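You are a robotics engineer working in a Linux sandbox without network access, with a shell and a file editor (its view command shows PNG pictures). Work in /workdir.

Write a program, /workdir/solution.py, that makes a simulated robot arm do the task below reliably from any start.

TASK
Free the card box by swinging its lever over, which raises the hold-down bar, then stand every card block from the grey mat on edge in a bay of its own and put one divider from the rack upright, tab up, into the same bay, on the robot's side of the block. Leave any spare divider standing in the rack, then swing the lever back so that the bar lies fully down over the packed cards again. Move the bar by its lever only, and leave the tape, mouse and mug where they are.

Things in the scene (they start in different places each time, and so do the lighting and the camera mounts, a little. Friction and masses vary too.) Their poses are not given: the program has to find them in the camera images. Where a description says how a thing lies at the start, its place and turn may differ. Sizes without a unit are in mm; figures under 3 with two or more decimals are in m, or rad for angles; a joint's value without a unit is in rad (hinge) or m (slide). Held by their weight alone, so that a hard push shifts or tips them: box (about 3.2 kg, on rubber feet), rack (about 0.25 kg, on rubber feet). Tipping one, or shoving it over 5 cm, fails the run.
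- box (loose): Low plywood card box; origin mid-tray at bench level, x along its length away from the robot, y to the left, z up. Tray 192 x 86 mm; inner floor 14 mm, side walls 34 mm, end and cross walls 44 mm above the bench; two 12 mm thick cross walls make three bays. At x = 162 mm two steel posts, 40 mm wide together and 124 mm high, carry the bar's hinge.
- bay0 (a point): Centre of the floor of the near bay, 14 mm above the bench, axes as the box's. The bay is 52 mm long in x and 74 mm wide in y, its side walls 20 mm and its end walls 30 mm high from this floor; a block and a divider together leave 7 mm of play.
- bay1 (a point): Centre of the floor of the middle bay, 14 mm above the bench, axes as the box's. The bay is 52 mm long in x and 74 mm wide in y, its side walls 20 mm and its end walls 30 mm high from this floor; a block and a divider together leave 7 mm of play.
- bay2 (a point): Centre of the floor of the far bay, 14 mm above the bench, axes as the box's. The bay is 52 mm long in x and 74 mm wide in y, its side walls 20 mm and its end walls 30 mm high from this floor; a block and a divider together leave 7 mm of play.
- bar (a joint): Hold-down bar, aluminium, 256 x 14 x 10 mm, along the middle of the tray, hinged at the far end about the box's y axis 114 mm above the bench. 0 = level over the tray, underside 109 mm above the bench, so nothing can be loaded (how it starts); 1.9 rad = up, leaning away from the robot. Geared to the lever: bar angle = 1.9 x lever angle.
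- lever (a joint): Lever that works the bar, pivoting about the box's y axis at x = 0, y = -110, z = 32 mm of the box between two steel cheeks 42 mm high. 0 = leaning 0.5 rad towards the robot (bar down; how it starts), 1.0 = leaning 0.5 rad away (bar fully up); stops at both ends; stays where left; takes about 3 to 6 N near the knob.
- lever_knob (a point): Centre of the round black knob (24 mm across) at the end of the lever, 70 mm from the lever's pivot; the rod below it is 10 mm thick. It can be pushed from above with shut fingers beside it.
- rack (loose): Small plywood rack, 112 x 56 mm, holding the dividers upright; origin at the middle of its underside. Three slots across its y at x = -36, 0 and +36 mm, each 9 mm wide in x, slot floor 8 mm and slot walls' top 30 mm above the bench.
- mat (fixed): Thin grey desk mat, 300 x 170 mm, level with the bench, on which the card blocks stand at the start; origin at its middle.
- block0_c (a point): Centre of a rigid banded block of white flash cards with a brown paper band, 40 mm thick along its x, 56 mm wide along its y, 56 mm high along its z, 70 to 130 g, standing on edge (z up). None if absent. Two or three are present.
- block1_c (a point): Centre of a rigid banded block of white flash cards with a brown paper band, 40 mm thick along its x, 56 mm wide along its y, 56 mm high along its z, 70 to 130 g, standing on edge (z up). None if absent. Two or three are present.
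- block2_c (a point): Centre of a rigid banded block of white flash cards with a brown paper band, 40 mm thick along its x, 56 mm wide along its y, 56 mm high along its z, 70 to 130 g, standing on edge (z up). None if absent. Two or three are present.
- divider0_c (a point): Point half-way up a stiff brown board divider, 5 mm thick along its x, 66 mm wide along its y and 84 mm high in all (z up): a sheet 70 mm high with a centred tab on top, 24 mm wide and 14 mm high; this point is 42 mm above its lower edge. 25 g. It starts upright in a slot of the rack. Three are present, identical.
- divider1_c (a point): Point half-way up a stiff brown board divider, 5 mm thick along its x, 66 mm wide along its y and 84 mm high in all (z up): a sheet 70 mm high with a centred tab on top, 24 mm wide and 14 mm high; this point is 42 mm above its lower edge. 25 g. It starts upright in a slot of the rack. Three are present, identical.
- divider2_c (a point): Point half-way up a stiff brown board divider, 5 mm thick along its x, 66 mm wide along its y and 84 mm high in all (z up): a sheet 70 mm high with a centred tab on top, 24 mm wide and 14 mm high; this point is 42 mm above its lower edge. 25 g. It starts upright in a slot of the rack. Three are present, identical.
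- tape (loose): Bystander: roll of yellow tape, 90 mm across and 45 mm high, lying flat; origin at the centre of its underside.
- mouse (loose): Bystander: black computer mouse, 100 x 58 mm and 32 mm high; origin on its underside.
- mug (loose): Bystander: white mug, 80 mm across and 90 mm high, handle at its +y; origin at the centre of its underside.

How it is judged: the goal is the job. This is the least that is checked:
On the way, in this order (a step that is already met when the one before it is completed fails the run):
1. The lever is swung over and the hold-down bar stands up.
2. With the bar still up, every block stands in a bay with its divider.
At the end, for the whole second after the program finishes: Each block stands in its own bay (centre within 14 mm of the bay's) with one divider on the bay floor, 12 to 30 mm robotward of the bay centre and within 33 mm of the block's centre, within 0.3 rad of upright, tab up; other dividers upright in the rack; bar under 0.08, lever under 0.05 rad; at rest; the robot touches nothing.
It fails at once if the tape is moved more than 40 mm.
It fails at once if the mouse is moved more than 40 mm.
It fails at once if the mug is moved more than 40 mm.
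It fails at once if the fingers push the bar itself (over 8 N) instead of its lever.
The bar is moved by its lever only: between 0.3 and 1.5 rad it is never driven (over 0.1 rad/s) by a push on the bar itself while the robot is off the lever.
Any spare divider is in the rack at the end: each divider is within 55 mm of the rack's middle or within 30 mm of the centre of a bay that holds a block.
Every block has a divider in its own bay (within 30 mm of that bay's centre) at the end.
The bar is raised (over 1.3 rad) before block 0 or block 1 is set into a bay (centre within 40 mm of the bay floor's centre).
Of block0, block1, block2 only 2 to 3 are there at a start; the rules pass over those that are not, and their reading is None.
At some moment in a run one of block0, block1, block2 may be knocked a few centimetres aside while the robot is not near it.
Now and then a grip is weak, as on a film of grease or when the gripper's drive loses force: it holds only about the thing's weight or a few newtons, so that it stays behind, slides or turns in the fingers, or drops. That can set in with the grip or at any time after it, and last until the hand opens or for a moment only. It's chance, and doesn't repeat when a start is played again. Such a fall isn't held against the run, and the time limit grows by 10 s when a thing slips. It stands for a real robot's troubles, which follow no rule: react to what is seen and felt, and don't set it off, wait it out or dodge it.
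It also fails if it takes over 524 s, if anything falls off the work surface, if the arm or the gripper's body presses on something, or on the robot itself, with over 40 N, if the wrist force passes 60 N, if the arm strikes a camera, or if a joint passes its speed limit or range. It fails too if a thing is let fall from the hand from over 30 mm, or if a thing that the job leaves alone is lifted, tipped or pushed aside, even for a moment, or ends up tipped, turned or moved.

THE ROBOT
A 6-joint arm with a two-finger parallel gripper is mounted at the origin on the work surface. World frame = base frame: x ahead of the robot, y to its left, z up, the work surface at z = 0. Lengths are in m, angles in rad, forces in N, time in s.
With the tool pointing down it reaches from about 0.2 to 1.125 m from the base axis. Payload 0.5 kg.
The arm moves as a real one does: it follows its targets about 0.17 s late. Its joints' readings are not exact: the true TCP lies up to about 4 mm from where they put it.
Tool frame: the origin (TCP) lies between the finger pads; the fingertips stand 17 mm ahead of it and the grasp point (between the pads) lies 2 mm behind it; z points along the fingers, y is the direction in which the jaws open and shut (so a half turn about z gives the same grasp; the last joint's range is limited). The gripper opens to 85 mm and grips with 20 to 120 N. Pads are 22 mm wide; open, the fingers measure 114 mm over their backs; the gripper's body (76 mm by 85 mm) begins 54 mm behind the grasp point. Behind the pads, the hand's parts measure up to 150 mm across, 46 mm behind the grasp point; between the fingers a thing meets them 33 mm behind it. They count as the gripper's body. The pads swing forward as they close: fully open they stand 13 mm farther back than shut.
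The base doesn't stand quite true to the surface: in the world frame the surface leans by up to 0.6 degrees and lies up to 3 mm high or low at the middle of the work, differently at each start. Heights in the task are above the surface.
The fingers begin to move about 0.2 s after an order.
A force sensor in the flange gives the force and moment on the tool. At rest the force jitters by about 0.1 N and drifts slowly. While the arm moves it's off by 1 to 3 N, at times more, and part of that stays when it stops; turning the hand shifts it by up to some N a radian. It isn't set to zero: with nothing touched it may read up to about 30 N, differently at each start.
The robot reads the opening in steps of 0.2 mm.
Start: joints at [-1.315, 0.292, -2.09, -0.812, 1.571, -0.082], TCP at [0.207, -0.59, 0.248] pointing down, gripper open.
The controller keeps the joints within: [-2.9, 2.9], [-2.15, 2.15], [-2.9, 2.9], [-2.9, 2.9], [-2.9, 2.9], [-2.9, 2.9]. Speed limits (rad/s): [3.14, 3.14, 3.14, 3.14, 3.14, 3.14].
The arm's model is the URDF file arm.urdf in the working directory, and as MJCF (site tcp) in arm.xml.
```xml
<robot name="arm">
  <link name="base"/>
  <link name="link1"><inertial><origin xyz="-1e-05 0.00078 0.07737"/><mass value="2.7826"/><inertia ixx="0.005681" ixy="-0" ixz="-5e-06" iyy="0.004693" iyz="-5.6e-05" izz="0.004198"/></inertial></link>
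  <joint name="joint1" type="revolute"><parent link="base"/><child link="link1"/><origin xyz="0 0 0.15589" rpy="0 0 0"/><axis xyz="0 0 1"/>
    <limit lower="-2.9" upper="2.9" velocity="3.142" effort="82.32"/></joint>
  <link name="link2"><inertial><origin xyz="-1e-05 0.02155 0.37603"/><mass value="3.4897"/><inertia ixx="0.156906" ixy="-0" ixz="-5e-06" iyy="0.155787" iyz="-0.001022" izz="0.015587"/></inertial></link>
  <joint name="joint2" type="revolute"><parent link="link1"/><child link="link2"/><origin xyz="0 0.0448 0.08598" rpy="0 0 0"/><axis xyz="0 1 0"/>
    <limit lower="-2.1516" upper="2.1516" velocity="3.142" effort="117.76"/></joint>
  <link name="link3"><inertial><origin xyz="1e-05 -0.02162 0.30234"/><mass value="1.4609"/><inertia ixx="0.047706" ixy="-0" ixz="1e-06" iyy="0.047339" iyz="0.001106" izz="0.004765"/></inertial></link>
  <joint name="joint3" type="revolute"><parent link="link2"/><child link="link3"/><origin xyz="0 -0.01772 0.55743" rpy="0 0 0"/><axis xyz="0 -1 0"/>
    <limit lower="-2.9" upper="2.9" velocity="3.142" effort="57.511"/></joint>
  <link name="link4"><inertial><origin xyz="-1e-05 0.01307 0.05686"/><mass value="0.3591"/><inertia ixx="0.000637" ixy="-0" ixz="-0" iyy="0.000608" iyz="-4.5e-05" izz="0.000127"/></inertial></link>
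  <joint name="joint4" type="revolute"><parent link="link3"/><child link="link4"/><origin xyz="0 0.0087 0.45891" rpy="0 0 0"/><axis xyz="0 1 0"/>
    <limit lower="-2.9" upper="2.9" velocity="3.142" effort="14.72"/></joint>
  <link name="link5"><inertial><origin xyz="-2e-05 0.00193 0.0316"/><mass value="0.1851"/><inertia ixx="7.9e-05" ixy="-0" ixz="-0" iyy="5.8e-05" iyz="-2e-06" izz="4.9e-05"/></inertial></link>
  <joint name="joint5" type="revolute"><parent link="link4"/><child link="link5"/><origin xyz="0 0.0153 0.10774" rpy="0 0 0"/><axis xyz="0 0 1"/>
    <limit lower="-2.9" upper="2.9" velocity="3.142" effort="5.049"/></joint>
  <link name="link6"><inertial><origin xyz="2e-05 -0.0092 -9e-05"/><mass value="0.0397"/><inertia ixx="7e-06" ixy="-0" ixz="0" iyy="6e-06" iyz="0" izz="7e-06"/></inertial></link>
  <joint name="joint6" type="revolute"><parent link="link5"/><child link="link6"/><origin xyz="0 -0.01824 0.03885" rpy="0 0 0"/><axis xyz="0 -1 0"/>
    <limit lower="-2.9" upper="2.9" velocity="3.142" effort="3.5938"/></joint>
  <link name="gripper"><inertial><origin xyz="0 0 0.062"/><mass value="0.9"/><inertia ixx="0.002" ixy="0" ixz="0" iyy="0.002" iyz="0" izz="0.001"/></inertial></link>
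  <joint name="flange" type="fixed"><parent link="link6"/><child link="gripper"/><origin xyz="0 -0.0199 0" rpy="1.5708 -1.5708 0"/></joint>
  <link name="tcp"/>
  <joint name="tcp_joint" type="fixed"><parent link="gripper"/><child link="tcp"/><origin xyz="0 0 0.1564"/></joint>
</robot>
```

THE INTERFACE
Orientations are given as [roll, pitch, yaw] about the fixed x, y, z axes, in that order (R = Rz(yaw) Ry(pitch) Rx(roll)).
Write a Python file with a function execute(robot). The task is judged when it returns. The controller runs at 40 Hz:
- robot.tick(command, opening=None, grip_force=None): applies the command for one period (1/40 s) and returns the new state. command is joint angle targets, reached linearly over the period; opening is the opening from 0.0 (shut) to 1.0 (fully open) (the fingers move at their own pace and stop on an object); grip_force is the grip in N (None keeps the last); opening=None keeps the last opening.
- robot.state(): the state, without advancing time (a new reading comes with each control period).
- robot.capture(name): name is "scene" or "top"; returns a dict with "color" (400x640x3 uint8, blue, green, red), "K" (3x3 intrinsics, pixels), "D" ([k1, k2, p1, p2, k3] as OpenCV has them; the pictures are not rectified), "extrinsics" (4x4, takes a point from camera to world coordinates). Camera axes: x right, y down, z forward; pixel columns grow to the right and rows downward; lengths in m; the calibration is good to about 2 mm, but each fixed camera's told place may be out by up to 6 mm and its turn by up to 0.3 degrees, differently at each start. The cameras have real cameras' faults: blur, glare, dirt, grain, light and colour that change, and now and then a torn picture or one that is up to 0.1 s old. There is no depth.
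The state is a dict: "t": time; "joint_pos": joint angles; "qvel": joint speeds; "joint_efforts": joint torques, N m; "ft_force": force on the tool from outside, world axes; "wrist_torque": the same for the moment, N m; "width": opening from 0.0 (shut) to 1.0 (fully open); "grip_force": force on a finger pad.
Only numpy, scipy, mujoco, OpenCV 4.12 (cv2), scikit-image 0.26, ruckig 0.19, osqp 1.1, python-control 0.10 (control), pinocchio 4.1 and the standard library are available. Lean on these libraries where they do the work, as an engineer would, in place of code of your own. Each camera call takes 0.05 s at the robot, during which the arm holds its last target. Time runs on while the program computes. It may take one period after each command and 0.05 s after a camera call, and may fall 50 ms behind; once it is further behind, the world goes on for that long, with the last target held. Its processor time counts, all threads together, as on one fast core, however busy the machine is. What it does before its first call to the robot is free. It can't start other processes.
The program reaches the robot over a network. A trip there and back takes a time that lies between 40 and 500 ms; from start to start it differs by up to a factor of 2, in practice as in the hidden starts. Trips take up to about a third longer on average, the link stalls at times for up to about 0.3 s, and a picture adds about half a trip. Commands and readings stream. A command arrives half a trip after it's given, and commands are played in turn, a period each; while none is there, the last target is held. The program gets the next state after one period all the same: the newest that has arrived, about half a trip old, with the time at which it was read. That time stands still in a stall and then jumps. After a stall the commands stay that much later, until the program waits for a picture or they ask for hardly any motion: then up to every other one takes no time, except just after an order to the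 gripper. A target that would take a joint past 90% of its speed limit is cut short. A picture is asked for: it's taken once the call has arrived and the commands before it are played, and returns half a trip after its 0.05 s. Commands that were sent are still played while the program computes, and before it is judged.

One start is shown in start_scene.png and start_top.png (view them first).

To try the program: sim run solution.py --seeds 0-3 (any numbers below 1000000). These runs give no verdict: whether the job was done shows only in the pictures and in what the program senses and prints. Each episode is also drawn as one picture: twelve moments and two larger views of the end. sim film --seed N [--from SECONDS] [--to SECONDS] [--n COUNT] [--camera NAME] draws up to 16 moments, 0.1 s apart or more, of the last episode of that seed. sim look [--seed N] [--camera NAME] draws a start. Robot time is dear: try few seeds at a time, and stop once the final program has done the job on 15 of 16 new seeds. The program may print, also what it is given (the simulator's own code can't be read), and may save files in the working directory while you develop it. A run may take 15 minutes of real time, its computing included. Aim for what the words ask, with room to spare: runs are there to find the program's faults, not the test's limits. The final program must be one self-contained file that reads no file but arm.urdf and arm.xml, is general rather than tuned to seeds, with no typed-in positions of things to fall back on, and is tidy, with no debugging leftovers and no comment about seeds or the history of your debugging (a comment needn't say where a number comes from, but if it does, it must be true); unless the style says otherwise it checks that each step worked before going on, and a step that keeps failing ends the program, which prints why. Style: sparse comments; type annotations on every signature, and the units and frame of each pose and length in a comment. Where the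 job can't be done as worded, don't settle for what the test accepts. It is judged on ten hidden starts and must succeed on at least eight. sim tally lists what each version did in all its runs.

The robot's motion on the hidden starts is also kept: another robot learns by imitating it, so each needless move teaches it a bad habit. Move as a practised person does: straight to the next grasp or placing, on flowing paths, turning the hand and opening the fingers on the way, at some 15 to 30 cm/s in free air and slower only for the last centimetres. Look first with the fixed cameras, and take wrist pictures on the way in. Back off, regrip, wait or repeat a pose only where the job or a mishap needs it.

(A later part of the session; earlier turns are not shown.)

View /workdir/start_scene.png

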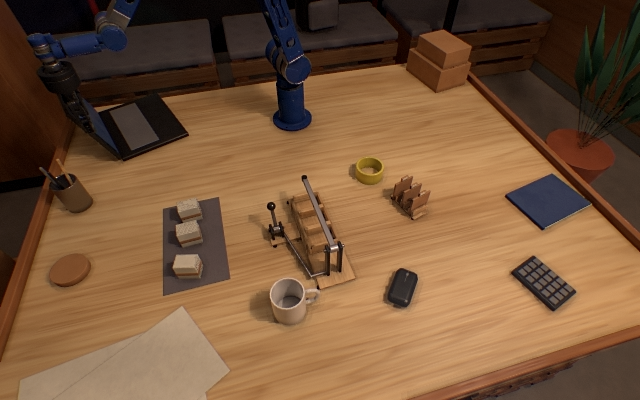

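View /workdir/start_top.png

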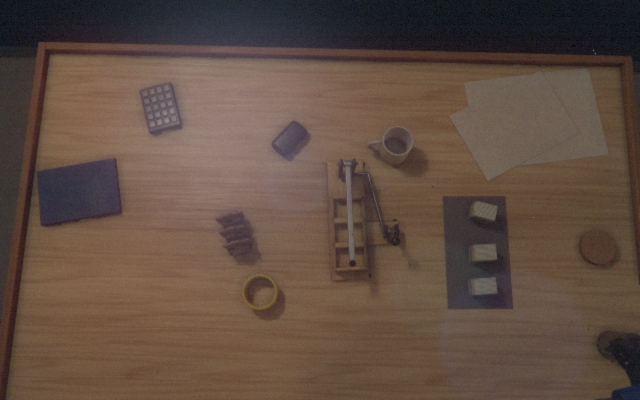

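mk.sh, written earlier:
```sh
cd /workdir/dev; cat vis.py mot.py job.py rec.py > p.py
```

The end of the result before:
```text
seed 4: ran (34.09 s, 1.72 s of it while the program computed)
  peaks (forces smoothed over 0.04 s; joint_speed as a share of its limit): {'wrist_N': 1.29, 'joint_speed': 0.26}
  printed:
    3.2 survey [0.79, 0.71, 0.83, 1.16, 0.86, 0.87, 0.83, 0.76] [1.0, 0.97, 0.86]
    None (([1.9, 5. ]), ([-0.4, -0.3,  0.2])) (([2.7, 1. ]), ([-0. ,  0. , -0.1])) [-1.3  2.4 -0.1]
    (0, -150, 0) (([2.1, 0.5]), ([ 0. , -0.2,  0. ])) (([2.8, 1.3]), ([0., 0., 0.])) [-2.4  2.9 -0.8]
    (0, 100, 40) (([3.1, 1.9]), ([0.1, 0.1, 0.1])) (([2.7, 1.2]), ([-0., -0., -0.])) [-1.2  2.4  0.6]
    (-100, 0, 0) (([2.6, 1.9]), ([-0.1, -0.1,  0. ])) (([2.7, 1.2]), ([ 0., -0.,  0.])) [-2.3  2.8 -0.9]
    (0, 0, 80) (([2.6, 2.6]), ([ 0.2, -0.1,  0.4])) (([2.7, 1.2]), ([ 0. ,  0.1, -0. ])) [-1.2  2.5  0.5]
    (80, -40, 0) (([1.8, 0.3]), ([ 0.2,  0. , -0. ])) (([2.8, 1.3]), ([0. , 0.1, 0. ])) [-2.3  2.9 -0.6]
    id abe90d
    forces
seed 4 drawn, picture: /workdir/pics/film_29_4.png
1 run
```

```bash
cd /workdir/dev; cat > t15.py <<'E'
from common import *
import glob
n=0;bad=[]
sets=[]
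for f in glob.glob('data/r_*.pkl'):
    T,C,D=pickle.load(open(f,'rb')); sets+= [(f,nm,[c for _,m,c in C if m==nm]) for nm in ('scene','top')]
for i in range(16): d=load(i); sets+=[(i,nm,d[nm]) for nm in ('scene','top')]
for f,nm,S in sets:
    g=lambda c:(lambda a:a-cv2.GaussianBlur(a,(0,0),4))(cv2.GaussianBlur(np.log(c['color'].mean(2).astype(np.float32)+20),(0,0),1))
    a=g(S[0])
    for k,c in enumerate(S[1:]):
        b=g(c); n+=1; sh=[]
        for r in range(0,400,25):
            m=cv2.matchTemplate(b[r:r+25],a[r:r+25,30:-30],cv2.TM_CCOEFF_NORMED)[0]; sh.append(int(m.argmax())-30)
        if np.count_nonzero(sh)>0: print(f,nm,k+1,sh); bad.append(c['color'])
print(n)
if bad: sheet(bad[:4],2)
E
python t15.py
```

```text
data/r_a3eff1.pkl top 1 [0, 0, 0, 0, 0, 0, 0, 0, 0, 0, 0, 0, 0, 0, -1, 14]
data/r_a3eff1.pkl top 2 [0, 0, 0, 0, 0, 0, 0, 0, 0, 0, 0, 0, 0, 0, 1, 25]
data/r_a3eff1.pkl top 3 [0, 0, 0, 0, 0, 0, 0, 0, 0, 0, 0, 0, 0, 0, 2, 1]
data/r_80a266.pkl top 1 [0, 0, 0, 0, 0, 0, 0, 0, 0, 0, 0, 0, 0, -1, 1, 0]
data/r_80a266.pkl top 2 [0, 0, 0, 0, 0, 0, 0, 0, 0, -7, 0, 0, 0, 0, 2, 1]
data/r_abe90d.pkl scene 3 [0, 0, 0, 0, 0, 0, 0, 1, 0, 0, 0, 0, 0, 0, 0, 0]
data/r_abe90d.pkl scene 7 [0, 0, 0, -1, 0, 0, 0, 0, 0, 0, 0, 0, 0, 0, 0, 0]
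data/r_d3c90a.pkl top 1 [-11, 1, 0, 0, 0, 0, 0, 0, 0, 0, 0, 0, 0, 0, -1, 3]
data/r_d3c90a.pkl top 2 [1, 0, 0, 0, 0, 0, 0, 0, 0, 0, 0, 0, 0, 0, 0, 3]
data/r_1e701c.pkl top 1 [-16, 1, 0, 0, 0, 0, 0, 0, 0, 0, 0, 0, 0, 0, -1, 0]
data/r_1e701c.pkl top 2 [-1, 7, 0, 0, 0, 0, 0, 0, 0, 0, 0, 0, 0, 0, 1, 0]
data/r_77e2c5.pkl top 1 [0, 0, 0, 0, 0, 0, 0, 0, 0, 0, 0, 0, 0, 0, 2, 2]
data/r_77e2c5.pkl top 2 [0, 0, 0, 0, 0, 0, 0, 0, 0, 0, -1, 0, 0, 0, -4, 1]
data/r_64f0b4.pkl top 1 [0, 0, 0, 0, 0, 0, 0, 0, 0, 0, 0, 0, 0, 0, -6, 4]
data/r_64f0b4.pkl top 2 [0, 0, 0, 0, 0, 0, 0, 0, 0, 0, 0, 0, 0, 0, 5, -9]
1 top 1 [1, 1, 0, 0, 0, 0, 0, 0, 0, 0, 0, 0, 0, 0, 0, 0]
1 top 2 [-3, 0, 0, 0, 0, 0, 0, 0, 0, 0, 0, 0, 0, 0, 0, 0]
6 top 1 [8, 2, 0, 0, 0, 0, 0, 0, 0, 0, 0, 0, 0, 0, 0, 0]
13 top 1 [1, 0, 0, 0, 0, 0, 0, 0, 0, 0, 0, 0, 0, 0, 0, 0]
127
```

```bash
cd /workdir/dev; python - <<'E'
from ed import F
f=F('vis.py')
f.between("def pose(","def shifted",'''def pose(xyz: Sequence[float] = (0, 0, 0), yaw: float = 0.0, pitch: float = 0.0, roll: float = 0.0) -> Array:
    out = np.eye(4)
    for axis, turn in ((2, yaw), (1, pitch), (0, roll)):
        if turn:
            out[:3, :3] = out[:3, :3] @ cv2.Rodrigues(turn * np.eye(3)[axis])[0]
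    out[:3, 3] = xyz
    return out


''')
f.sub('''def nudged''','''def tilt(frame: Array) -> float:
    return float(np.arccos(np.clip(frame[2, 2], -1, 1)))


def nudged''')
f.sub('''def clearance(points: Array, parts: Sequence[Part]) -> float:
    """Least distance in m from the points to the parts or the bench; negative inside."""
    least = points[:, 2].min()
''','''def skin(parts: Sequence[Part]) -> Array:
    """Points spread over the surfaces of the parts' bounding boxes, in m."""
    out = []
    for part in parts:
        grid = np.stack(np.meshgrid(*(np.linspace(-1, 1, min(7, 2 + int(h / (3 * MM)))) for h in part.half)), -1)
        out.append(apply(part.frame, grid[(abs(grid) == 1).any(-1)] * part.half))
    return np.vstack(out)


def clearance(points: Array, parts: Sequence[Part]) -> float:
    """Least distance in m from the points to the parts; negative inside."""
    least = np.inf
''')
f.sub("    return view.sample(view.project(np.stack([x, y, np.full_like(x, height)], -1)))","    image = view.log if view.change is None else view.change\n    return view.sample(view.project(np.stack([x, y, np.full_like(x, height)], -1)), image)")
f.sub("    def sample(self, pixels: Array, image: Array | None = None)","    def sample(self, pixels: Array, image: Array)").sub("self.log if image is None else image, grid","image, grid")
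f.sub('"""The picture as it maps','"""The picture, or its change, as it maps')
f.sub('''MAT_LINES = {0: [(x, -80, x, 80) for x in (-150, 150)] + [(-145, y, 145, y) for y in (-85, 85)]}
''','''MAT_LINES = {0: rectangle(150, 85)}
''').sub('''BOX_LINES = ''','''def rectangle(x: float, y: float) -> list[tuple[float, ...]]:
    """The sides, short of their corners, for half sizes in mm."""
    return [line for s in (-1, 1) for line in ((s * x, 4 - y, s * x, y - 4), (4 - x, s * y, x - 4, s * y))]


BOX_LINES = ''')
f.between("def find_blocks","def find_bystanders",'''def find_blocks(views: Sequence[View], allowed: Array, blockers: Sequence[Part], count: int,
                tipped: bool = False) -> list[Fit]:
    """Candidates for blocks that stand on the bench, or also lie on it if `tipped`; best first."""
    found: list[Fit] = []
    for x, y in blobs(views, (1, 0, 0), 50 * MM, 48 * MM, allowed, count):
        guesses = [pose((x, y, 28 * MM), yaw) for yaw in np.arange(-1.5, 1.5, 0.5)]
        guesses += [pose((x, y, 20 * MM), yaw, np.pi / 2) for yaw in (0.0, 0.5, 1.0) if tipped]
        found.append(max((fit(views, BLOCK, g, flat(6 * MM, 0.2), blockers) for g in guesses), key=lambda f: f.score))
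    found.sort(key=lambda f: -f.score)
    return [f for i, f in enumerate(found) if all(distance(f.frame, g.frame) > 38 * MM for g in found[:i])]


''')
f.s+='''

def falls(parts: Sequence[Part], start: Array, velocity: Array, world: Sequence[Part], count: int) -> list[Array]:
    """Distinct poses in which a thing may come to rest after leaving `start` at about `velocity` m/s."""
    def geoms(items: Sequence[Part]) -> str:
        text = ""
        for part in items:
            shape, size = {"box": ("box", part.half), "ball": ("sphere", part.half[:1]),
                           "drum": ("cylinder", part.half[1:])}[part.shape]
            place, size, axes = (" ".join(map(str, v)) for v in (part.frame[:3, 3], size, part.frame[:3, :2].T.flat))
            text += f'<geom type="{shape}" size="{size}" pos="{place}" xyaxes="{axes}"/>'
        return text

    model = mujoco.MjModel.from_xml_string(
        '<mujoco><option timestep="0.002"/><default><geom friction="0.5" solref="0.006 1"/></default><worldbody>'
        f'<geom type="plane" size="2 2 1"/>{geoms(world)}<body><freejoint/>{geoms(parts)}</body></worldbody></mujoco>')
    data, rng, found = mujoco.MjData(model), np.random.default_rng(0), []
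    for scatter in np.linspace(0.1, 1.5, count):
        frame = nudged(start, scatter * rng.normal(0, [4 * MM] * 3 + [0.2] * 3))
        mujoco.mj_resetData(model, data)
        data.qpos[:] = *frame[:3, 3], *Rotation.from_matrix(frame[:3, :3]).as_quat(scalar_first=True)
        data.qvel[:] = np.r_[velocity * rng.uniform(0.3, 1.1), 0, 0, 0] + scatter * rng.normal(0, [0.06] * 3 + [2.0] * 3)
        mujoco.mj_step(model, data, 450)
        frame = pose(data.qpos[:3])
        frame[:3, :3] = Rotation.from_quat(data.qpos[3:], scalar_first=True).as_matrix()
        if all(distance(frame, other) > 5 * MM or angle(frame, other) > 0.12 for other in found):
            found.append(frame)
    return found


def settled(frame: Array, half: Array) -> Array | None:
    """The pose made exact, if it is nearly that of a thing with these half sizes (m) flat on the bench."""
    axis = int(abs(frame[2, :3]).argmax())
    up = frame[:3, axis] * np.sign(frame[2, axis])
    if up[2] < 0.992 or abs(frame[2, 3] - half[axis]) > 4 * MM:
        return None
    return nudged(frame, np.r_[0, 0, half[axis] - frame[2, 3], np.cross(up, [0, 0, 1])])
'''
f.save()

f=F('mot.py')
f.sub("self.gap, self.grip = STROKE, 20.0  # m and N, as last ordered","self.gap = STROKE  # m, as last ordered").sub("grip_force=self.grip","grip_force=GRIP").sub("STROKE = 85 * MM\n","STROKE = 85 * MM\nGRIP = 20.0  # N\n")
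f.between("    def feeler(",None,'''    def feeler(self) -> Callable[[], Array]:
        """A function that gives the change from now on of the force (N) and moment (N m) on the hand, world axes."""
        zero = np.mean([r.wrench for r in self.log[-4:]], 0)
        return lambda: np.mean([r.wrench for r in self.log[-2:]], 0) - zero

    def follow(self, hands: Sequence[Array]) -> Array | None:
        """The joint angles after going straight through the poses; None if a limit is met on the way."""
        joints = self.joints
        for start, end in zip([self.hand, *hands], hands):
            step = np.r_[(end - start)[:3, 3], cv2.Rodrigues(end[:3, :3] @ start[:3, :3].T)[0].ravel()]
            for share in np.linspace(0.2, 1, 5):
                joints = self.inverse(nudged(start, share * step), joints)
                if joints is None:
                    return None
        return joints
''')
f.sub('''    force: Array  # N, world axes
    torque: Array  # N m, world axes
''','''    wrench: Array  # N and N m at the flange, world axes
''')
f.between('            self.log.append(Reading(','\n    def hold','''            wrench = np.r_[state["ft_force"], state["wrist_torque"]]
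            self.log.append(Reading(state["t"], self.forward(state["joint_pos"]), wrench,
                                    state["width"] * STROKE, state["grip_force"]))
''')
f.save()
E
cat > job.py <<'E'


# ---------------------------------------------------------------- the job
# Poses from here on are in the bench frame: the world frame, tilted and lifted so that the bench is z = 0.

FLOOR, SIDE_TOP, WALL_TOP = 14 * MM, 34 * MM, 44 * MM  # heights in the box above the bench
BLOCK_AHEAD = 6 * MM  # of the bay's centre, when a block stands against the far wall
DIVIDER_BEHIND = 25 * MM  # from its block's centre
CREEP = 0.009  # m/s where the way may be blocked: a touch is felt up to 0.9 s late
LEVER_GAP = 60 * MM
FLANGE = 156.4 * MM  # behind the TCP
MAX_TILT = 0.95  # rad, of the hand
HALF_TURN = pose(yaw=np.pi)
CAMERAS = ("scene", "top")
TRIES = 5


class Dropped(Exception):
    """The thing is no longer where it was taken to be: it left this pose at this velocity (m/s)."""

    def __init__(self, frame: Array, velocity: Array = np.zeros(3)) -> None:
        self.frame, self.velocity = frame, velocity


@dataclass(eq=False)
class Thing:
    name: str  # "block" or "divider"
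    frame: Array
    bay: int | None = None  # once it is stowed
    tries: int = 0

    @property
    def is_block(self) -> bool:
        return self.name == "block"

    @property
    def solid(self) -> list[Part]:
        return BLOCK if self.is_block else DIVIDER

    @property
    def looks(self) -> list[Part]:
        return BLOCK + BAND if self.is_block else DIVIDER

    @property
    def half(self) -> Array:
        """Half sizes in m along its own axes."""
        return np.array([20, 28, 28] if self.is_block else [2.5, 33, 42]) * MM


@dataclass
class Plan:
    pick: Array  # hand pose
    held: Array  # the thing's pose in the hand frame
    rest: Array  # the thing's pose when put down
    width: float  # m, of the thing between the pads
    gap: float  # m, on the way in
    across: bool  # gripped across its thickness, which centres it along the bays
    on_bench: bool  # the fingertips have to go down to the bench


class Job:
    def __init__(self, robot: Any) -> None:
        self.robot = robot
        self.arm = Arm(robot)
        self.lever = 0.0  # rad
        self.exit: list[Way] = []  # the way out of where the hand last worked
        self.touch_offset = {"block": 2 * MM, "divider": 1.5 * MM}  # by which each meets the floor early
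        if not any(self.survey() for _ in range(3)):
            raise Failure("the box, the mat, the rack and the blocks cannot all be made out")

    # ---- looking

    def survey(self) -> bool:
        views = [View(self.robot.capture(name)) for name in CAMERAS]
        yaws = np.arange(-0.8, 0.81, 0.035)
        box = locate(views, box_parts(0), search(views, BOX_LINES, yaws, 3))
        mat = locate(views, MAT, search(views, MAT_LINES, yaws, 2))
        self.arm.bench, (self.box, mat_frame) = align(
            views, [(box_parts(0), [f.frame for f in box]), (MAT, [f.frame for f in mat])])
        self.earlier = dict(zip(CAMERAS, views))
        fixtures = placed(box_parts(0), self.box)
        free = ~(area(self.box, (-135, 215), (-60, 60)) | area(self.box, (-50, 170), (-150, 0))
                 | area(mat_frame, (-165, 165), (-100, 100)))
        rack = find_rack(views, free, fixtures)
        self.rack = rack.frame
        self.bystanders = find_bystanders(views, free & ~area(self.rack, (-90, 90), (-70, 70)))
        blocks = find_blocks(views, area(mat_frame, (-150, 150), (-70, 70)), fixtures, 4)
        self.blocks = [Thing("block", f.frame) for f in blocks[:3] if f.score > 0.48 * blocks[0].score]
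        self.dividers = [Thing("divider", self.rack @ slot_pose(slot)) for slot in range(3)]
        log('survey',[round(f.quality,2) for f in box+mat+[rack]],[round(f.score/blocks[0].score,2) for f in blocks])  # DEV
        return min(f.quality for f in box + mat) > 0.22 and rack.quality > 0.17 and len(self.blocks) >= 2

    def look(self, name: str = "scene") -> View:
        view = View(self.robot.capture(name), self.earlier[name].frame)
        self.arm.tick()
        snap(self,name)  # DEV
        return view

    def surroundings(self, without: Thing | None = None, gantry: bool = True) -> list[Part]:
        parts = placed(box_parts(self.lever) if gantry else TRAY + lever_parts(self.lever), self.box)
        for thing in self.blocks + self.dividers:
            if thing is not without:
                parts += placed(thing.solid, thing.frame)
        return parts + placed(RACK, self.rack) + self.bystanders

    def hand_in_view(self) -> list[Part]:
        return placed(hand_parts(self.arm.log[-1].gap), self.arm.hand)

    def blockers(self, without: Thing | None = None) -> list[Part]:
        return self.surroundings(without) + self.hand_in_view()

    def calibrate_hand(self) -> None:
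        """Find the hand in both cameras and take out the offset between them and the joints' readings."""
        self.arm.hold(0.55)
        for _ in range(3):
            views = [self.look(name).since(self.earlier[name]) for name in CAMERAS[::-1]]
            hand = self.arm.hand
            seen = fit(views, hand_parts(self.arm.gap), hand, (4 * MM, 4 * MM, 3 * MM, 0, 0, 0), draws=3000)
            log('hand',round(seen.quality,2),(seen.frame-hand)[:3,3]*1e3)  # DEV
            if seen.quality > 0.35:
                self.arm.bench = self.arm.bench @ pose((hand - seen.frame)[:3, 3] * [1, 1, 0.7])
                return
        raise Failure("the hand cannot be made out")

    def read_lever(self, view: View, before: View, was: float) -> None:
        """Read the lever's angle off the bar, which stood at lever angle `was` in the view `before`."""
        view, hand = view.since(before), self.hand_in_view()
        spread, best, most = (MM / 2, MM / 2, MM / 2, 0.004, 0.08, 0.004), was, 3.0
        for lever in np.linspace(self.lever, was, 11):
            seen = fit([view], BAR, self.box @ bar_pose(lever), spread, hand, axes=self.box[:3, :3])
            if seen.score > most:
                along = self.box[:3, :3].T @ seen.frame[:3, 0]
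                best, most = float(np.clip(np.arctan2(-along[2], along[0]) / 1.9, 0, 1)), 1.5 * seen.score
            if lever == self.lever and seen.quality > 0.3:
                break
        log('lever',round(best,3),round(most/1.5,1),round(seen.quality,2))  # DEV
        self.lever = best

    def track_blocks(self, view: View) -> Thing | None:
        """Follow blocks that were knocked aside; returns one that cannot be found in this view, if any."""
        for block in self.blocks:
            if block.bay is not None or settled(block.frame, block.half) is None:
                continue
            blockers = self.blockers(block)
            seen = fit([view], BLOCK, block.frame, flat(2 * MM, 0.04), blockers)
            log('track',round(seen.quality,2),round(seen.seen),round(distance(seen.frame,block.frame)*1e3,1))  # DEV
            if seen.seen < 8:
                continue
            if seen.quality < 0.42 or distance(seen.frame, block.frame) > 3 * MM:
                allowed = area(pose(block.frame[:3, 3]), (-150, 150), (-150, 150))
                found = [f for f in find_blocks([view], allowed, blockers, 5, tipped=True) if self.fits_in(block, f.frame)]
                seen = max([seen, *found], key=lambda f: f.score)
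                log(' refound',round(seen.quality,2),round(seen.seen),round(distance(seen.frame,block.frame)*1e3,1))  # DEV
                if distance(seen.frame, block.frame) < 3 * MM and seen.quality > 0.28:
                    continue
                if seen.quality < 0.42 or seen.seen < 14:
                    return block
                block.frame = seen.frame
        return None

    def fits_in(self, thing: Thing, frame: Array) -> bool:
        points = apply(frame, skin(thing.solid))
        return min(points[:, 2].min(), clearance(points, self.surroundings(thing, gantry=False)[:-len(self.bystanders)])) > -5 * MM

    def find(self, thing: Thing, mishap: Dropped) -> None:
        """Draw the arm back and look for a thing in both cameras."""
        arm = self.arm
        azimuth = np.clip(np.arctan2(arm.hand[1, 3], arm.hand[0, 3]), -0.6, 0.6)
        self.exit = self.exit or [Way(shifted(arm.hand, z=25), 0.1)]
        arm.move(self.route(self.nearest(pose((0.26 * np.cos(azimuth), 0.26 * np.sin(azimuth), 0.24), azimuth))))
        views = [self.look(name) for name in CAMERAS]
        new = [view.since(self.earlier[name]) for name, view in zip(CAMERAS, views)]
        blockers = self.blockers(thing)
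        near = area(pose(mishap.frame[:3, 3]), (-220, 220), (-220, 220))
        quarters = [pose(yaw=k * np.pi / 2) for k in range(4)]
        if thing.is_block:
            lying = [({56: rectangle(20, 28)}, [q @ pose((0, 0, 28 * MM)) for q in quarters[:1]], np.pi),
                     ({40: rectangle(28, 28)}, [pose((0, 0, 20 * MM), pitch=np.pi / 2)], np.pi / 2)]
        else:
            lying = [({4: rectangle(34, 34)}, [q @ pose((7 * MM, 0, 2.5 * MM), pitch=np.pi / 2) for q in quarters], np.pi / 2)]
        fits = [fit(new, thing.solid, place @ way, flat(4 * MM, 0.08), blockers, 300) for lines, ways, turn in lying
                for place in search(new, lines, np.arange(0, turn, 0.1), 8, near) for way in ways]
        loose = (4 * MM,) * 3 + (0.1,) * 3
        fits += [fit(new, thing.solid, frame, loose, blockers, 400)
                 for frame in falls(thing.solid, mishap.frame, mishap.velocity, self.surroundings(thing), 70)]
        fits = sorted((f for f in fits if self.fits_in(thing, f.frame)), key=lambda f: -f.score)[:5]
        fits += [fit(new, thing.solid, f.frame @ turn, loose, blockers, 3000) for f in fits
                 for turn in (np.eye(4), *(pose(roll=k * np.pi / 2) for k in (1, 2, 3) if not thing.is_block))]
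        fits.append(fit(views, thing.solid, thing.frame, (2 * MM,) * 3 + (0.05,) * 3, blockers))
        best = max((f for f in fits if self.fits_in(thing, f.frame)), key=lambda f: f.score, default=None)
        log('find',thing.name,[round(f.score,1) for f in fits],best and (round(best.quality,2),round(best.seen),local(self.box,best.frame[:3,3])*1e3,(best.frame[2,:3]*100).round()))  # DEV
        if best is None or best.quality < 0.15:
            raise Failure(f"the {thing.name} cannot be found again")
        thing.frame = best.frame
        level = settled(thing.frame, thing.half)
        if level is not None:
            thing.frame = fit(views, thing.solid, level, flat(1.5 * MM, 0.03), blockers).frame
        if thing.is_block:
            thing.frame = max((thing.frame @ pose(roll=k * np.pi / 2) for k in range(4)),
                              key=lambda frame: fit(views, BAND, frame, (MM / 2,) * 3 + (0,) * 3, blockers).score)
        note(found=thing.frame,thing=thing.name)  # DEV
        thing.bay = self.stowed_in(thing)
        self.earlier = dict(zip(CAMERAS, views))

    def bay_around(self, thing: Thing) -> int | None:
        """The bay on whose floor the thing stands, on edge and facing along the box."""
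        frame = np.linalg.solve(self.box, thing.frame)
        x, y, z = frame[:3, 3]
        bay = int(np.abs(np.array(BAY_X) - x).argmin())
        standing = abs(frame[0, 0]) > 0.96 and abs(z - FLOOR - thing.half[2]) < 5 * MM and (thing.is_block or tilt(frame) < 0.28)
        return bay if standing and abs(y) < 14 * MM and abs(x - BAY_X[bay]) < 31 * MM else None

    def stowed_in(self, thing: Thing) -> int | None:
        """The bay, if the thing stands in it as the job asks."""
        bay = self.bay_around(thing)
        if bay is None:
            return None
        x = local(self.box, thing.frame[:3, 3])[0] - BAY_X[bay]
        if thing.is_block:
            return bay if x > BLOCK_AHEAD - 1.5 * MM else None
        return bay if any(block.bay == bay for block in self.blocks) and -24 * MM < x < -14 * MM else None

    # ---- moving

    def nearest(self, hand: Array) -> Array:
        """The pose or its half turn, whichever the wrist gets to with the lesser turn."""
        for option in sorted((hand, hand @ HALF_TURN), key=lambda h: angle(h, self.arm.hand)):
            if self.arm.follow([option]) is not None:
                return option.copy()
        raise Failure(f"{np.round(hand[:3, 3], 3)} m is out of reach")

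    def route(self, goal: Array, gap: float | None = None, load: Thing | None = None, hang: float = 20 * MM) -> list[Way]:
        """Out of the last place and over all that stands between to `goal`, with `hang` m below the TCP."""
        ways, self.exit = self.exit, []
        start = ways[-1].hand if ways else self.arm.hand
        stops = [start, goal]
        a, b = local(self.box, start[:3, 3]), local(self.box, goal[:3, 3])
        across = np.linspace(a, b, 40)
        if ((across[:, 0] > 90 * MM) & (abs(across[:, 1]) < 70 * MM))[4:-4].any() and max(a[0], b[0]) > 110 * MM:
            stops[1:1] = [pose(self.box[:3, 0] * min(0.0, 40 * MM - p[0])) @ hand for p, hand in ((a, start), (b, goal))]
        line = np.vstack([np.linspace(p[:2, 3], q[:2, 3], 40) for p, q in zip(stops, stops[1:])])
        level = 56 * MM
        for part in self.surroundings(load, gantry=False):
            low, high = corners([part]).min(0), corners([part]).max(0)
            if np.linalg.norm(line - np.clip(line, low[:2], high[:2]), axis=1).min() < 48 * MM:
                level = max(level, high[2])
        level += hang + 18 * MM
        over = [raised(hand, max(0.0, level - hand[2, 3])) for hand in stops
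                if level > hand[2, 3] + 2 * MM or not (hand is start or hand is goal)]
        return ways + [Way(hand, gap=gap) for hand in (*over, goal)]

    def above_knob(self) -> Array:
        return self.nearest(self.box @ pose(knob_point(self.lever) * [1, 1, 0] + [0, 0, 165 * MM]))

    def swing(self, target: float) -> None:
        """From above the knob, push it over with the inside of one finger."""
        arm, sign = self.arm, np.sign(target - 0.5)
        facing = np.eye(4) if angle(self.box, arm.hand) < np.pi / 2 else HALF_TURN

        def pushing(lever: float, ahead: float = 0.0, up: float = 0.0) -> Array:
            """The hand at the knob, with offsets in mm. It leans at first: pushed level, the rubber pad would jam."""
            done = 0.5 + sign * (lever - 0.5)
            lean = pose(knob_point(lever), pitch=-sign * 0.4 * max(0.0, 1 - done / 0.7))
            return shifted(self.box @ lean, sign * (LEVER_GAP / MM / 2 - 12 + ahead), 0, 5 * done - 5 + up) @ facing

        arc = np.linspace(self.lever, target, 9)
        felt = arm.feeler()
        ways = [Way(pushing(arc[0], -7, 35), 0.2), Way(pushing(arc[0], -7, -1), 0.1, 4 * MM), Way(pushing(arc[0]), 0.04),
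                *(Way(pushing(lever), 0.07) for lever in arc[1:-1]), Way(pushing(target, -2), 0.05),
                Way(pushing(target, 1 if sign > 0 else 4), 0.015)]
        arm.move(ways, lambda: np.linalg.norm(felt()[:3]) > 25)
        arm.hold(0.3)
        self.lever = target
        back = pose(-sign * 9 * MM * self.box[:3, 0]) @ arm.hand
        self.exit = [Way(raised(back, 3 * MM), 0.06, 4 * MM), Way(raised(back, 35 * MM), 0.15)]

    # ---- choosing a grasp

    def plan(self, thing: Thing, targets: Sequence[Array], to_bay: bool) -> Plan | None:
        """The least tilted grasp that is free both where the thing is and at one of the target poses."""
        hand, options = self.arm.hand, []
        level = settled(thing.frame, thing.half) is not None
        rolls = (0, 1, 2, 3) if thing.is_block else (0,)
        for target, across, lean in itertools.product(targets, (True, False), np.arange(-8, 8) * np.pi / 8):
            turn = pose(yaw=0.0 if across else np.pi / 2, roll=lean)
            # A divider held by its edges is only known well enough for its bay if it was lying flat.
            if tilt(target @ turn) > MAX_TILT or (to_bay and not (across or thing.is_block or level)):
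                continue
            width = 2 * thing.half[0 if across else 1]
            heights = (18, 8, 0) if thing.is_block else (32,) if across else (18, 0, -25)
            for (rank, height), roll, flip, swap in itertools.product(enumerate(heights), rolls, *[(np.eye(4), HALF_TURN)] * 2):
                frame = thing.frame @ pose(roll=roll * np.pi / 2) @ flip
                pick = shifted(shifted(frame, z=height) @ turn @ swap, z=8 - pad_setback(width) / MM)
                if tilt(pick) > MAX_TILT:
                    continue
                tips = apply(pick, corners(hand_parts(width)[4:]))[:, 2].min()
                on_bench = tips < 4 * MM
                if on_bench and (thing.is_block or not level):
                    continue
                pick = raised(pick, 0.7 * MM - tips if on_bench else 0.0)
                rest = target @ np.linalg.solve(frame, thing.frame)
                held = np.linalg.solve(pick, thing.frame)
                place = rest @ np.linalg.inv(held)
                cost = (tilt(pick) + tilt(place) + 0.4 * (not across) + 2.0 * (roll > 0) + 0.2 * rank
                        + 0.1 * angle(hand, pick) + 0.3 * angle(pick, place))
                gaps = (12, 7) if not across else (18, 10) if thing.is_block else (23, 12)
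                options += [(cost + 0.3 * i, Plan(pick, held, rest, width, width + gap * MM, across, on_bench))
                            for i, gap in enumerate(gaps)]
        others = self.surroundings(thing)
        for _, plan in sorted(options, key=lambda option: option[0]):
            place = plan.rest @ np.linalg.inv(plan.held)
            if not to_bay:
                lift = max(0.0, 3 * MM - apply(place, corners(hand_parts(plan.width)))[:, 2].min())
                plan.rest, place = raised(plan.rest, lift), raised(place, lift)
                if lift > 20 * MM:
                    continue
            points = skin(hand_parts(plan.gap))
            if (all(clearance(apply(shifted(plan.pick, z=back), points), others) > 2 * MM for back in (0, 15, 30))
                    and clearance(apply(place, skin(hand_parts(plan.width + 10 * MM))), others) > 1.5 * MM
                    and self.arm.follow([plan.pick, place]) is not None):
                return plan
        return None

    def free_places(self, thing: Thing) -> list[Array]:
        """Poses on the nearest roomy patch of the bench, from which the thing is easy to pick up."""
        others = self.surroundings(thing)
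        spots = sorted((pose((x, y, 0)) for x in np.arange(0.32, 0.68, 0.03) for y in np.arange(-0.42, 0.43, 0.03)),
                       key=lambda spot: distance(spot, thing.frame))
        for spot in spots:
            if distance(spot, thing.frame) > 50 * MM and clearance(apply(spot, [[0, 0, 0.01], [0, 0, 0.09]]), others) > 95 * MM:
                lying = [spot @ pose((0, 0, thing.half[0]), yaw, np.pi / 2) for yaw in (0.0, np.pi)]
                return lying + [spot @ pose((0, 0, thing.half[2]))] * thing.is_block
        return []

    def choose(self, thing: Thing, target: Array) -> tuple[Plan, bool]:
        """A plan, and whether it takes the thing to its bay rather than out into the open first."""
        plan = self.plan(thing, [target], True)
        to_bay = plan is not None
        plan = plan or self.plan(thing, self.free_places(thing), False)
        if plan is None:
            raise Failure(f"the fingers have no room to take the {thing.name} where it lies")
        if not (to_bay and plan.across and tilt(plan.pick)<.1 and plan.gap-plan.width>.015): log('PLAN',to_bay,plan.across,plan.on_bench,round(tilt(plan.pick),2),round(tilt(plan.rest@np.linalg.inv(plan.held)),2),round(plan.gap,3),np.linalg.inv(plan.held)[:3,3]*1e3)  # DEV
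        return plan, to_bay

    # ---- picking and placing

    def grip(self, thing: Thing, plan: Plan) -> None:
        arm = self.arm
        before = shifted(plan.pick, z=32)
        if distance(arm.hand, plan.pick) < 3 * MM:
            ways, self.exit = [], []
        elif not self.exit and np.linalg.norm(local(plan.pick, arm.hand[:3, 3])[:2]) < 10 * MM:
            ways = [Way(before, 0.2, 10 * MM, plan.gap)]
        else:
            ways = [*self.route(shifted(plan.pick, z=55), plan.gap), Way(before, 0.2, 10 * MM)]
        if plan.on_bench:
            arm.move([*ways, Way(raised(plan.pick, 3 * MM), 0.05)])
            arm.hold(1.0, arm.arrived)
            felt = arm.feeler()
            arm.move([Way(raised(plan.pick, -11 * MM), 0.003)], lambda: felt()[2] > 2.5)
            swing = (pad_setback(plan.gap) - pad_setback(plan.width)) * plan.pick[2, 2]
            log('  bench',(arm.log[-1].hand-plan.pick)[:3,3]*1e3,round(swing*1e3,1))  # DEV
            arm.move([Way(raised(plan.pick, (arm.log[-1].hand - plan.pick)[2, 3] + swing + 0.7 * MM), 0.02)])
            arm.hold(1.0, arm.arrived)
        else:
            arm.move([*ways, Way(plan.pick, 0.06)])
            arm.hold(0.1)
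        arm.gap = 0.0
        arm.hold(1.6, lambda: arm.log[-1].gap < plan.width + 1.5 * MM and arm.log[-1].grip > GRIP / 2)
        log('grip',thing.name,round(arm.log[-1].gap*1e3,1),round(arm.log[-1].grip))  # DEV
        if abs(arm.log[-1].gap - plan.width) > 3.5 * MM:
            self.release(arm.hand, plan.gap)
            raise Dropped(thing.frame)
        self.exit = [Way(raised(arm.hand, 6 * MM), 0.025, 2 * MM), Way(raised(arm.hand, 26 * MM), 0.1, 10 * MM)]

    def release(self, hand: Array, gap: float) -> None:
        self.arm.move([Way(hand, 0.03)])
        self.arm.gap = gap
        self.arm.hold(0.3)
        self.exit = [Way(shifted(hand, z=5), 0.03, 2 * MM), Way(shifted(hand, z=26), 0.12, 10 * MM)]

    def empty(self, plan: Plan) -> bool:
        return self.arm.log[-1].gap < plan.width - 3.5 * MM

    def loss(self, plan: Plan) -> Dropped:
        """Where the thing left the fingers, from the last readings that still had it."""
        log_ = self.arm.log
        last = max(i for i in range(len(log_)) if log_[i].gap > plan.width - 2 * MM)
        a, b = log_[last - 3], log_[last]
        log('LOST',local(plan.pick,b.hand[:3,3])*1e3,local(self.box,b.hand[:3,3])*1e3)  # DEV
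        return Dropped(shifted(b.hand, z=-12) @ plan.held, (b.hand - a.hand)[:3, 3] / (b.time - a.time))

    def carry(self, thing: Thing, plan: Plan, lowest: float) -> bool:
        """Bring the thing over its place, its lower edge at least `lowest` m up; False if it is still where it was."""
        arm, eye, start = self.arm, self.earlier["scene"].eye, self.arm.hand
        under = plan.rest[2, 3] - corners(placed(thing.solid, plan.rest))[:, 2].min()
        above = raised(plan.rest, lowest + under - plan.rest[2, 3])
        bar = placed(BAR, self.box @ bar_pose(self.lever))
        while above[2, 3] - under < 0.135 and hidden(apply(above, skin(thing.solid)), eye, bar).mean() > 0.03:
            above = raised(above, 10 * MM)
        goal = above @ np.linalg.inv(plan.held)
        body = apply(plan.held, corners(thing.solid))
        hang = np.linalg.norm(body, axis=1).max() if tilt(start) + tilt(goal) > 0.3 else -body[:, 2].min()
        ways = [*self.route(raised(goal, 10 * MM), None, thing, hang), Way(goal, 0.05)]

        def weak() -> bool:
            return distance(arm.hand, start) < 12 * MM and arm.log[-1].grip < 0.4 * GRIP

        if not arm.move(ways, lambda: weak() or self.empty(plan)):
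            return True
        if not self.empty(plan):
            log('WEAK',distance(arm.hand, start))  # DEV
            self.release(start, plan.gap)
            return False
        mishap = self.loss(plan)
        if distance(mishap.frame, thing.frame) > 25 * MM or tilt(plan.pick) > 0.1:
            raise mishap
        self.exit = [Way(raised(arm.hand, 0.0), gap=plan.gap)]
        return False

    def check_held(self, thing: Thing, plan: Plan) -> None:
        """Look at the thing in the hand, where it may have slid or turned between the pads."""
        self.arm.hold(0.4)
        seen = self.look()
        if self.empty(plan):
            raise self.loss(plan)
        view, hand, blockers = seen.since(self.earlier["scene"]), self.arm.log[-1].hand, self.blockers(thing)
        pivot = pose((0, 0, -8 * MM))
        parts = placed(thing.looks, np.linalg.solve(pivot, plan.held))
        firm = fit([view], parts, hand @ pivot, (0, 1.5 * MM, 1.5 * MM, 0.01, 0, 0), blockers, axes=hand[:3, :3])
        slid = max((fit([view], parts, hand @ shifted(pivot, z=down) @ pose(roll=roll), (0, 3 * MM, 4 * MM, 0.1, 0, 0),
                        blockers, axes=hand[:3, :3]) for down in (-2, -10) for roll in (-0.5, -0.25, 0, 0.25, 0.5)),
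                   key=lambda f: f.score)
        for f in (firm,slid): d=np.linalg.solve(hand@pivot,f.frame); log('  held',thing.name,round(f.score,1),round(f.seen),d[:3,3]*1e3,round(d[2,1],3))  # DEV
        note(thing=thing.name,held=plan.held)  # DEV
        has_slid = slid.score > 1.3 * firm.score + 1.5
        if has_slid or plan.across:
            change = np.linalg.solve(hand @ pivot, (slid if has_slid else firm).frame)
            if change[2, 3] > -2.5 * MM:
                change[2, 3] = 0.0
            plan.held = pivot @ change @ np.linalg.solve(pivot, plan.held)
        if not thing.is_block:
            self.track_rack(seen, thing)

    def track_rack(self, view: View, taken: Thing) -> None:
        """Follow the rack, which drawing out a divider can shift a little."""
        inside = [d for d in self.dividers if d is not taken and d.bay is None]
        parts = RACK + [part for d in inside for part in placed(DIVIDER, np.linalg.solve(self.rack, d.frame))]
        seen = fit([view], parts, self.rack, flat(2 * MM, 0.02), self.hand_in_view())
        log('  rack',round(seen.quality,2),local(self.rack,seen.frame[:3,3])*1e3)  # DEV
        if seen.quality > 0.3:
            for divider in inside:
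                divider.frame = seen.frame @ np.linalg.solve(self.rack, divider.frame)
            self.rack = seen.frame

    def way_in(self, thing: Thing) -> list[tuple[float, float, float]]:
        """Steps into the bay: mm along the box and above the floor from the thing's place, and speed in m/s."""
        if thing.is_block:
            return [(-6, 45, 0.2), (-6, 32, 0.06), (-6, 25, CREEP), (-1, 5, 0.04), (1.5, 2, 0.015), (1.5, -0.5, 0.01)]
        return [(-3, 68, 0.2), (-3, 52, 0.05), (0, 40, 0.04), (0, 32, 0.03), (0, 15, 0.013), (0, 3, 0.025), (0, -0.5, 0.01)]

    def lower(self, thing: Thing, plan: Plan, steps: Sequence[tuple[float, float, float]]) -> Array:
        """Take the thing down until it meets something; returns the wrench felt."""
        arm, felt = self.arm, self.arm.feeler()
        place = raised(plan.rest @ np.linalg.inv(plan.held), self.touch_offset[thing.name])
        ways = [Way(raised(pose(x * MM * self.box[:3, 0]) @ place, z * MM), speed, 4 * MM) for x, z, speed in steps]
        if not arm.move(ways, lambda: felt()[2] > 7 or self.empty(plan)):
            arm.hold(1.0, lambda: felt()[2] > 4 or arm.arrived())
            if felt()[2] < 4 and arm.log[-1].grip > GRIP / 2:
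                log('  deeper')  # DEV
                arm.move([Way(raised(arm.hand, -5 * MM), 0.003)], lambda: felt()[2] > 3 or self.empty(plan))
        if self.empty(plan):
            raise self.loss(plan)
        log('  lower',felt()[:3],local(self.box,(arm.log[-1].hand@plan.held)[:3,3])*1e3-local(self.box,plan.rest[:3,3])*1e3)  # DEV
        return felt()

    def sidestep(self, thing: Thing, wrench: Array, height: float) -> Array:
        """The shift in m that gets the thing off what it met with its lower edge `height` m above the bench."""
        force, moment = wrench[:3] @ self.box[:3, :3], wrench[3:] @ self.box[:3, :3]
        flange = local(self.box, apply(self.arm.log[-1].hand, [0, 0, FLANGE]))
        centre = local(self.box, thing.frame[:3, 3])
        touch = flange[:2] + ((height - flange[2]) * force[:2] + [-moment[1], moment[0]]) / max(force[2], 1.0) - centre[:2]
        if height < (SIDE_TOP + WALL_TOP) / 2:
            return -np.sign(touch[1]) * 3 * MM * self.box[:3, 1]
        if thing.is_block:
            return -np.sign(touch[0]) * 4 * MM * self.box[:3, 0]
        return (2 if height < WALL_TOP + 12 * MM else -2) * MM * self.box[:3, 0]

    def insert(self, thing: Thing, plan: Plan, inside: bool) -> None:
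        """Set the thing into its bay from over it, or put it right if it is `inside` already."""
        arm, aim = self.arm, plan.rest
        for _ in range(4):
            over = arm.hand
            if not inside:
                self.check_held(thing, plan)
            wrench = self.lower(thing, plan, self.way_in(thing)[-2 if inside else 0:])
            hand = arm.log[-1].hand
            thing.frame = hand @ plan.held
            early = thing.frame[2, 3] - plan.rest[2, 3]
            if early < (18 if thing.is_block else 12) * MM:
                break
            plan.rest = pose(self.sidestep(thing, wrench, FLOOR + early)) @ plan.rest
            log('BLOCKED',round(early*1e3,1),local(aim,plan.rest[:3,3])*1e3,wrench)  # DEV
            arm.move([Way(raised(hand, 8 * MM), 0.04, 4 * MM), Way(over, 0.12)])
        else:
            raise Failure(f"the {thing.name} does not go into its bay")
        if plan.across and wrench[2] > 3 and abs(early - self.touch_offset[thing.name]) < 3 * MM:
            self.touch_offset[thing.name] = early
        self.release(raised(hand, 0.5 * MM), plan.width + 14 * MM)
        along = (thing.frame - aim)[:3, 3] @ self.box[:3, 0]
        thing.frame = pose(along * self.box[:3, 0]) @ aim

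    def stow(self, thing: Thing, bay: int, x: float) -> None:
        """One go at standing a thing in a bay, x m along the box."""
        thing.tries += 1
        if thing.tries > TRIES:
            raise Failure(f"a {thing.name} is still not in its bay after {TRIES} tries")
        try:
            plan, to_bay = self.choose(thing, self.box @ pose((x, 0, FLOOR + thing.half[2])))
            inside = self.bay_around(thing) == bay
            self.grip(thing, plan)
            if inside and to_bay:
                self.arm.move(self.exit[:1])
                self.arm.hold(0.8)
            elif not self.carry(thing, plan, 85 * MM if to_bay else 25 * MM):
                return
            if to_bay:
                self.insert(thing, plan, inside)
                thing.bay = bay
                if not plan.across:
                    raise Dropped(thing.frame)
            else:
                self.lower(thing, plan, [(0, 8, 0.06), (0, 0, CREEP)])
                thing.frame = self.arm.log[-1].hand @ plan.held
                self.release(self.arm.log[-1].hand, plan.gap)
                raise Dropped(thing.frame)
        except Dropped as mishap:
            self.find(thing, mishap)

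    # ---- the steps of the job

    def view_from(self, thing: Thing) -> View:
        """Go over a thing, ready to take it from above, and look at the bench from there."""
        facing = thing.frame if abs(thing.frame[2, 0]) < 0.5 else self.box
        hand = self.nearest(pose(raised(thing.frame, thing.half[2] + 70 * MM)[:3, 3], heading(facing)))
        self.arm.move(self.route(hand, 2 * thing.half[0] + 20 * MM))
        self.earlier["scene"] = self.look()
        return self.earlier["scene"]

    def next_block(self) -> Thing:
        return min((b for b in self.blocks if b.bay is None), key=lambda b: (-b.tries, distance(b.frame, self.arm.hand)))

    def open_box(self) -> View:
        """Raise the bar; returns the view from over the first block that confirms it."""
        for attempt in range(3):
            before, was = self.earlier["scene"], self.lever
            self.arm.move(self.route(self.above_knob(), LEVER_GAP))
            if attempt == 0:
                self.calibrate_hand()
            self.swing(1.0)
            view = self.view_from(self.next_block())
            self.read_lever(view, before, was)
            if self.lever > 0.9:
                return view
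        raise Failure("the bar does not come up")

    def pack_blocks(self, view: View | None) -> None:
        """Fill the bays from the far end, which leaves the fingers room."""
        while any(block.bay is None for block in self.blocks):
            block = self.next_block()
            if view is None and (block.tries == 0 or self.exit):
                view = self.view_from(block)
            missing, view = view and self.track_blocks(view), None
            if missing:
                self.find(missing, Dropped(missing.frame))
                continue
            taken = [other.bay for other in self.blocks]
            bay = self.bay_around(block)
            if bay is None:
                bay = max(b for b in range(len(self.blocks)) if b not in taken)
            self.stow(block, bay, BAY_X[bay] + BLOCK_AHEAD)

    def pack_dividers(self) -> None:
        while waiting := [b for b in self.blocks if b.bay not in [d.bay for d in self.dividers]]:
            block = max(waiting, key=lambda b: b.bay)
            divider = max((d for d in self.dividers if d.bay is None), key=lambda d: (d.tries, d.frame[0, 3]))
            if not any(d.tries for d in self.dividers):
                self.view_from(divider)
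            self.stow(divider, block.bay, local(self.box, block.frame[:3, 3])[0] - DIVIDER_BEHIND)

    def out_of_place(self, view: View, sure: Sequence[Thing]) -> Thing | None:
        for thing in self.blocks + self.dividers:
            seen = fit([view], thing.solid, thing.frame, (2 * MM, 3 * MM, MM, 0.01, 0.04, 0.03), self.blockers(thing))
            log('inspect',thing.name,thing.bay,round(seen.quality,2),round(seen.seen),local(self.box,seen.frame[:3,3])*1e3)  # DEV
            if thing not in sure and seen.seen > 4 and seen.quality < 0.15:
                return thing
        return None

    def close_box(self, before: View) -> None:
        for _ in range(3):
            was = self.lever
            self.swing(0.0)
            self.arm.move(self.route(self.above_knob()))
            view = self.look()
            self.read_lever(view, before, was)
            if self.lever < 0.03:
                return
            self.arm.move(self.route(self.above_knob()))
            before = view
        raise Failure("the bar does not come fully down")

    def run(self) -> None:
        self.pack_blocks(self.open_box())
        sure: list[Thing] = []
        while True:
            self.pack_dividers()
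            self.arm.move(self.route(self.above_knob(), LEVER_GAP))
            view = self.look()
            thing = self.out_of_place(view, sure)
            if thing is None:
                break
            sure.append(thing)
            self.find(thing, Dropped(thing.frame))
            self.pack_blocks(None)
        self.close_box(view)
        if any(d.bay is None and (distance(d.frame, self.rack) > 70 * MM or tilt(d.frame) > 0.3) for d in self.dividers):
            raise Failure("a spare divider no longer stands in the rack")


def execute(robot: Any) -> None:
    try:
        Job(robot).run()
    except Failure as failure:
        print(f"Stopped: {failure}")
E
python - <<'E'
from ed import F
F('vis.py').sub('''Sequence[Array]]],
          blockers: Sequence[Part]) -> tuple''','''Sequence[Array]]]) -> tuple''').sub("EdgeScore(view, parts, frame, blockers, 2)","EdgeScore(view, parts, frame, (), 2)").save()
f=F('rec.py').between("def snap(","def note",'''def snap(j,name):
    DBG.update(W=j.arm.bench,B=j.box,cams=[v.frame for v in j.earlier.values()])
    DBG.setdefault('looks',[]).append(dict(i=len(REC.C)-1,names=[name],hand=j.arm.hand,gap=j.arm.log[-1].gap,lever=j.lever,rack=j.rack,by=j.bystanders and [(p.frame,p.half) for p in j.bystanders],things=[(t.name,t.frame,t.bay) for t in j.blocks+j.dividers]))
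''').save()
E
sh mk.sh; cat > t16.py <<'E'
from common import *
import os,time; os.chdir('/workdir')
import p
from p import *
np.set_printoptions(precision=1,suppress=True,linewidth=200)
p.log=lambda *a:print('   ',*a)
class R:
    def __init__(s,i): s.d=load(i)
    def state(s): return s.d['state']
    def capture(s,n): return s.d[n][0]
for i in range(16):
    r=R(i); j=p.Job(r); j.lever=1; a=j.arm
    a.joints=a.follow([j.above_knob()]); ts=[]
    for bay in reversed(range(len(j.blocks))):
        b=j.next_block(); t=time.process_time(); pl,tb=j.choose(b,j.box@pose((BAY_X[bay]+.006,0,.042))); ts.append(time.process_time()-t)
        a.joints=a.follow([pl.pick,pl.rest@np.linalg.inv(pl.held)]); b.frame=pl.rest; b.bay=bay
    for bay,d in zip(reversed(range(len(j.blocks))),j.dividers[::-1]):
        t=time.process_time(); pl,tb=j.choose(d,j.box@pose((BAY_X[bay]-.019,0,.056))); ts.append(time.process_time()-t)
        a.joints=a.follow([pl.pick,pl.rest@np.linalg.inv(pl.held)]); d.frame=pl.rest; d.bay=bay
    print(i,np.array(ts)*1e3,pl.held[:3,3]*1e3)
E
OMP_NUM_THREADS=1 python t16.py | grep -v survey
```

```text
0 [92.9 93.1 91.6 38.  37.  37. ] [  0.    0.  -39.9]
1 [97.5 99.7 98.8 38.1 37.5 38.5] [  0.    0.  -39.9]
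2 [88.7 90.5 95.4 40.  39.1 37. ] [  0.    0.  -39.9]
3 [133.9 102.3 103.7  41.3  37.1  38.3] [  0.    0.  -39.9]
4 [111.7 109.3 115.4  35.7  35.7  37.9] [  0.    0.  -39.9]
5 [91.1 90.4 35.5 34.2] [  0.    0.  -39.9]
6 [95.6 99.  38.5 38.3] [  0.    0.  -39.9]
7 [ 91.3 106.5  98.1  39.5  37.9  40.4] [ -0.   -0.  -39.9]
8 [106.3 107.   38.4  38.9] [  0.    0.  -39.9]
9 [116.4 117.5  44.1  41.6] [  0.    0.  -39.9]
10 [109.1 119.4  63.6  72.5] [  0.    0.  -39.9]
11 [108.9 108.4 107.9  40.2  40.9  40.7] [  0.    0.  -39.9]
12 [ 92.5 112.4 105.7  36.5  36.3  35.4] [  0.    0.  -39.9]
13 [108.1 108.4  41.3  41.2] [  0.    0.  -39.9]
14 [97.3 93.5 35.3 35.4] [  0.    0.  -39.9]
15 [104.7 110.   36.   39.6] [  0.    0.  -39.9]
```

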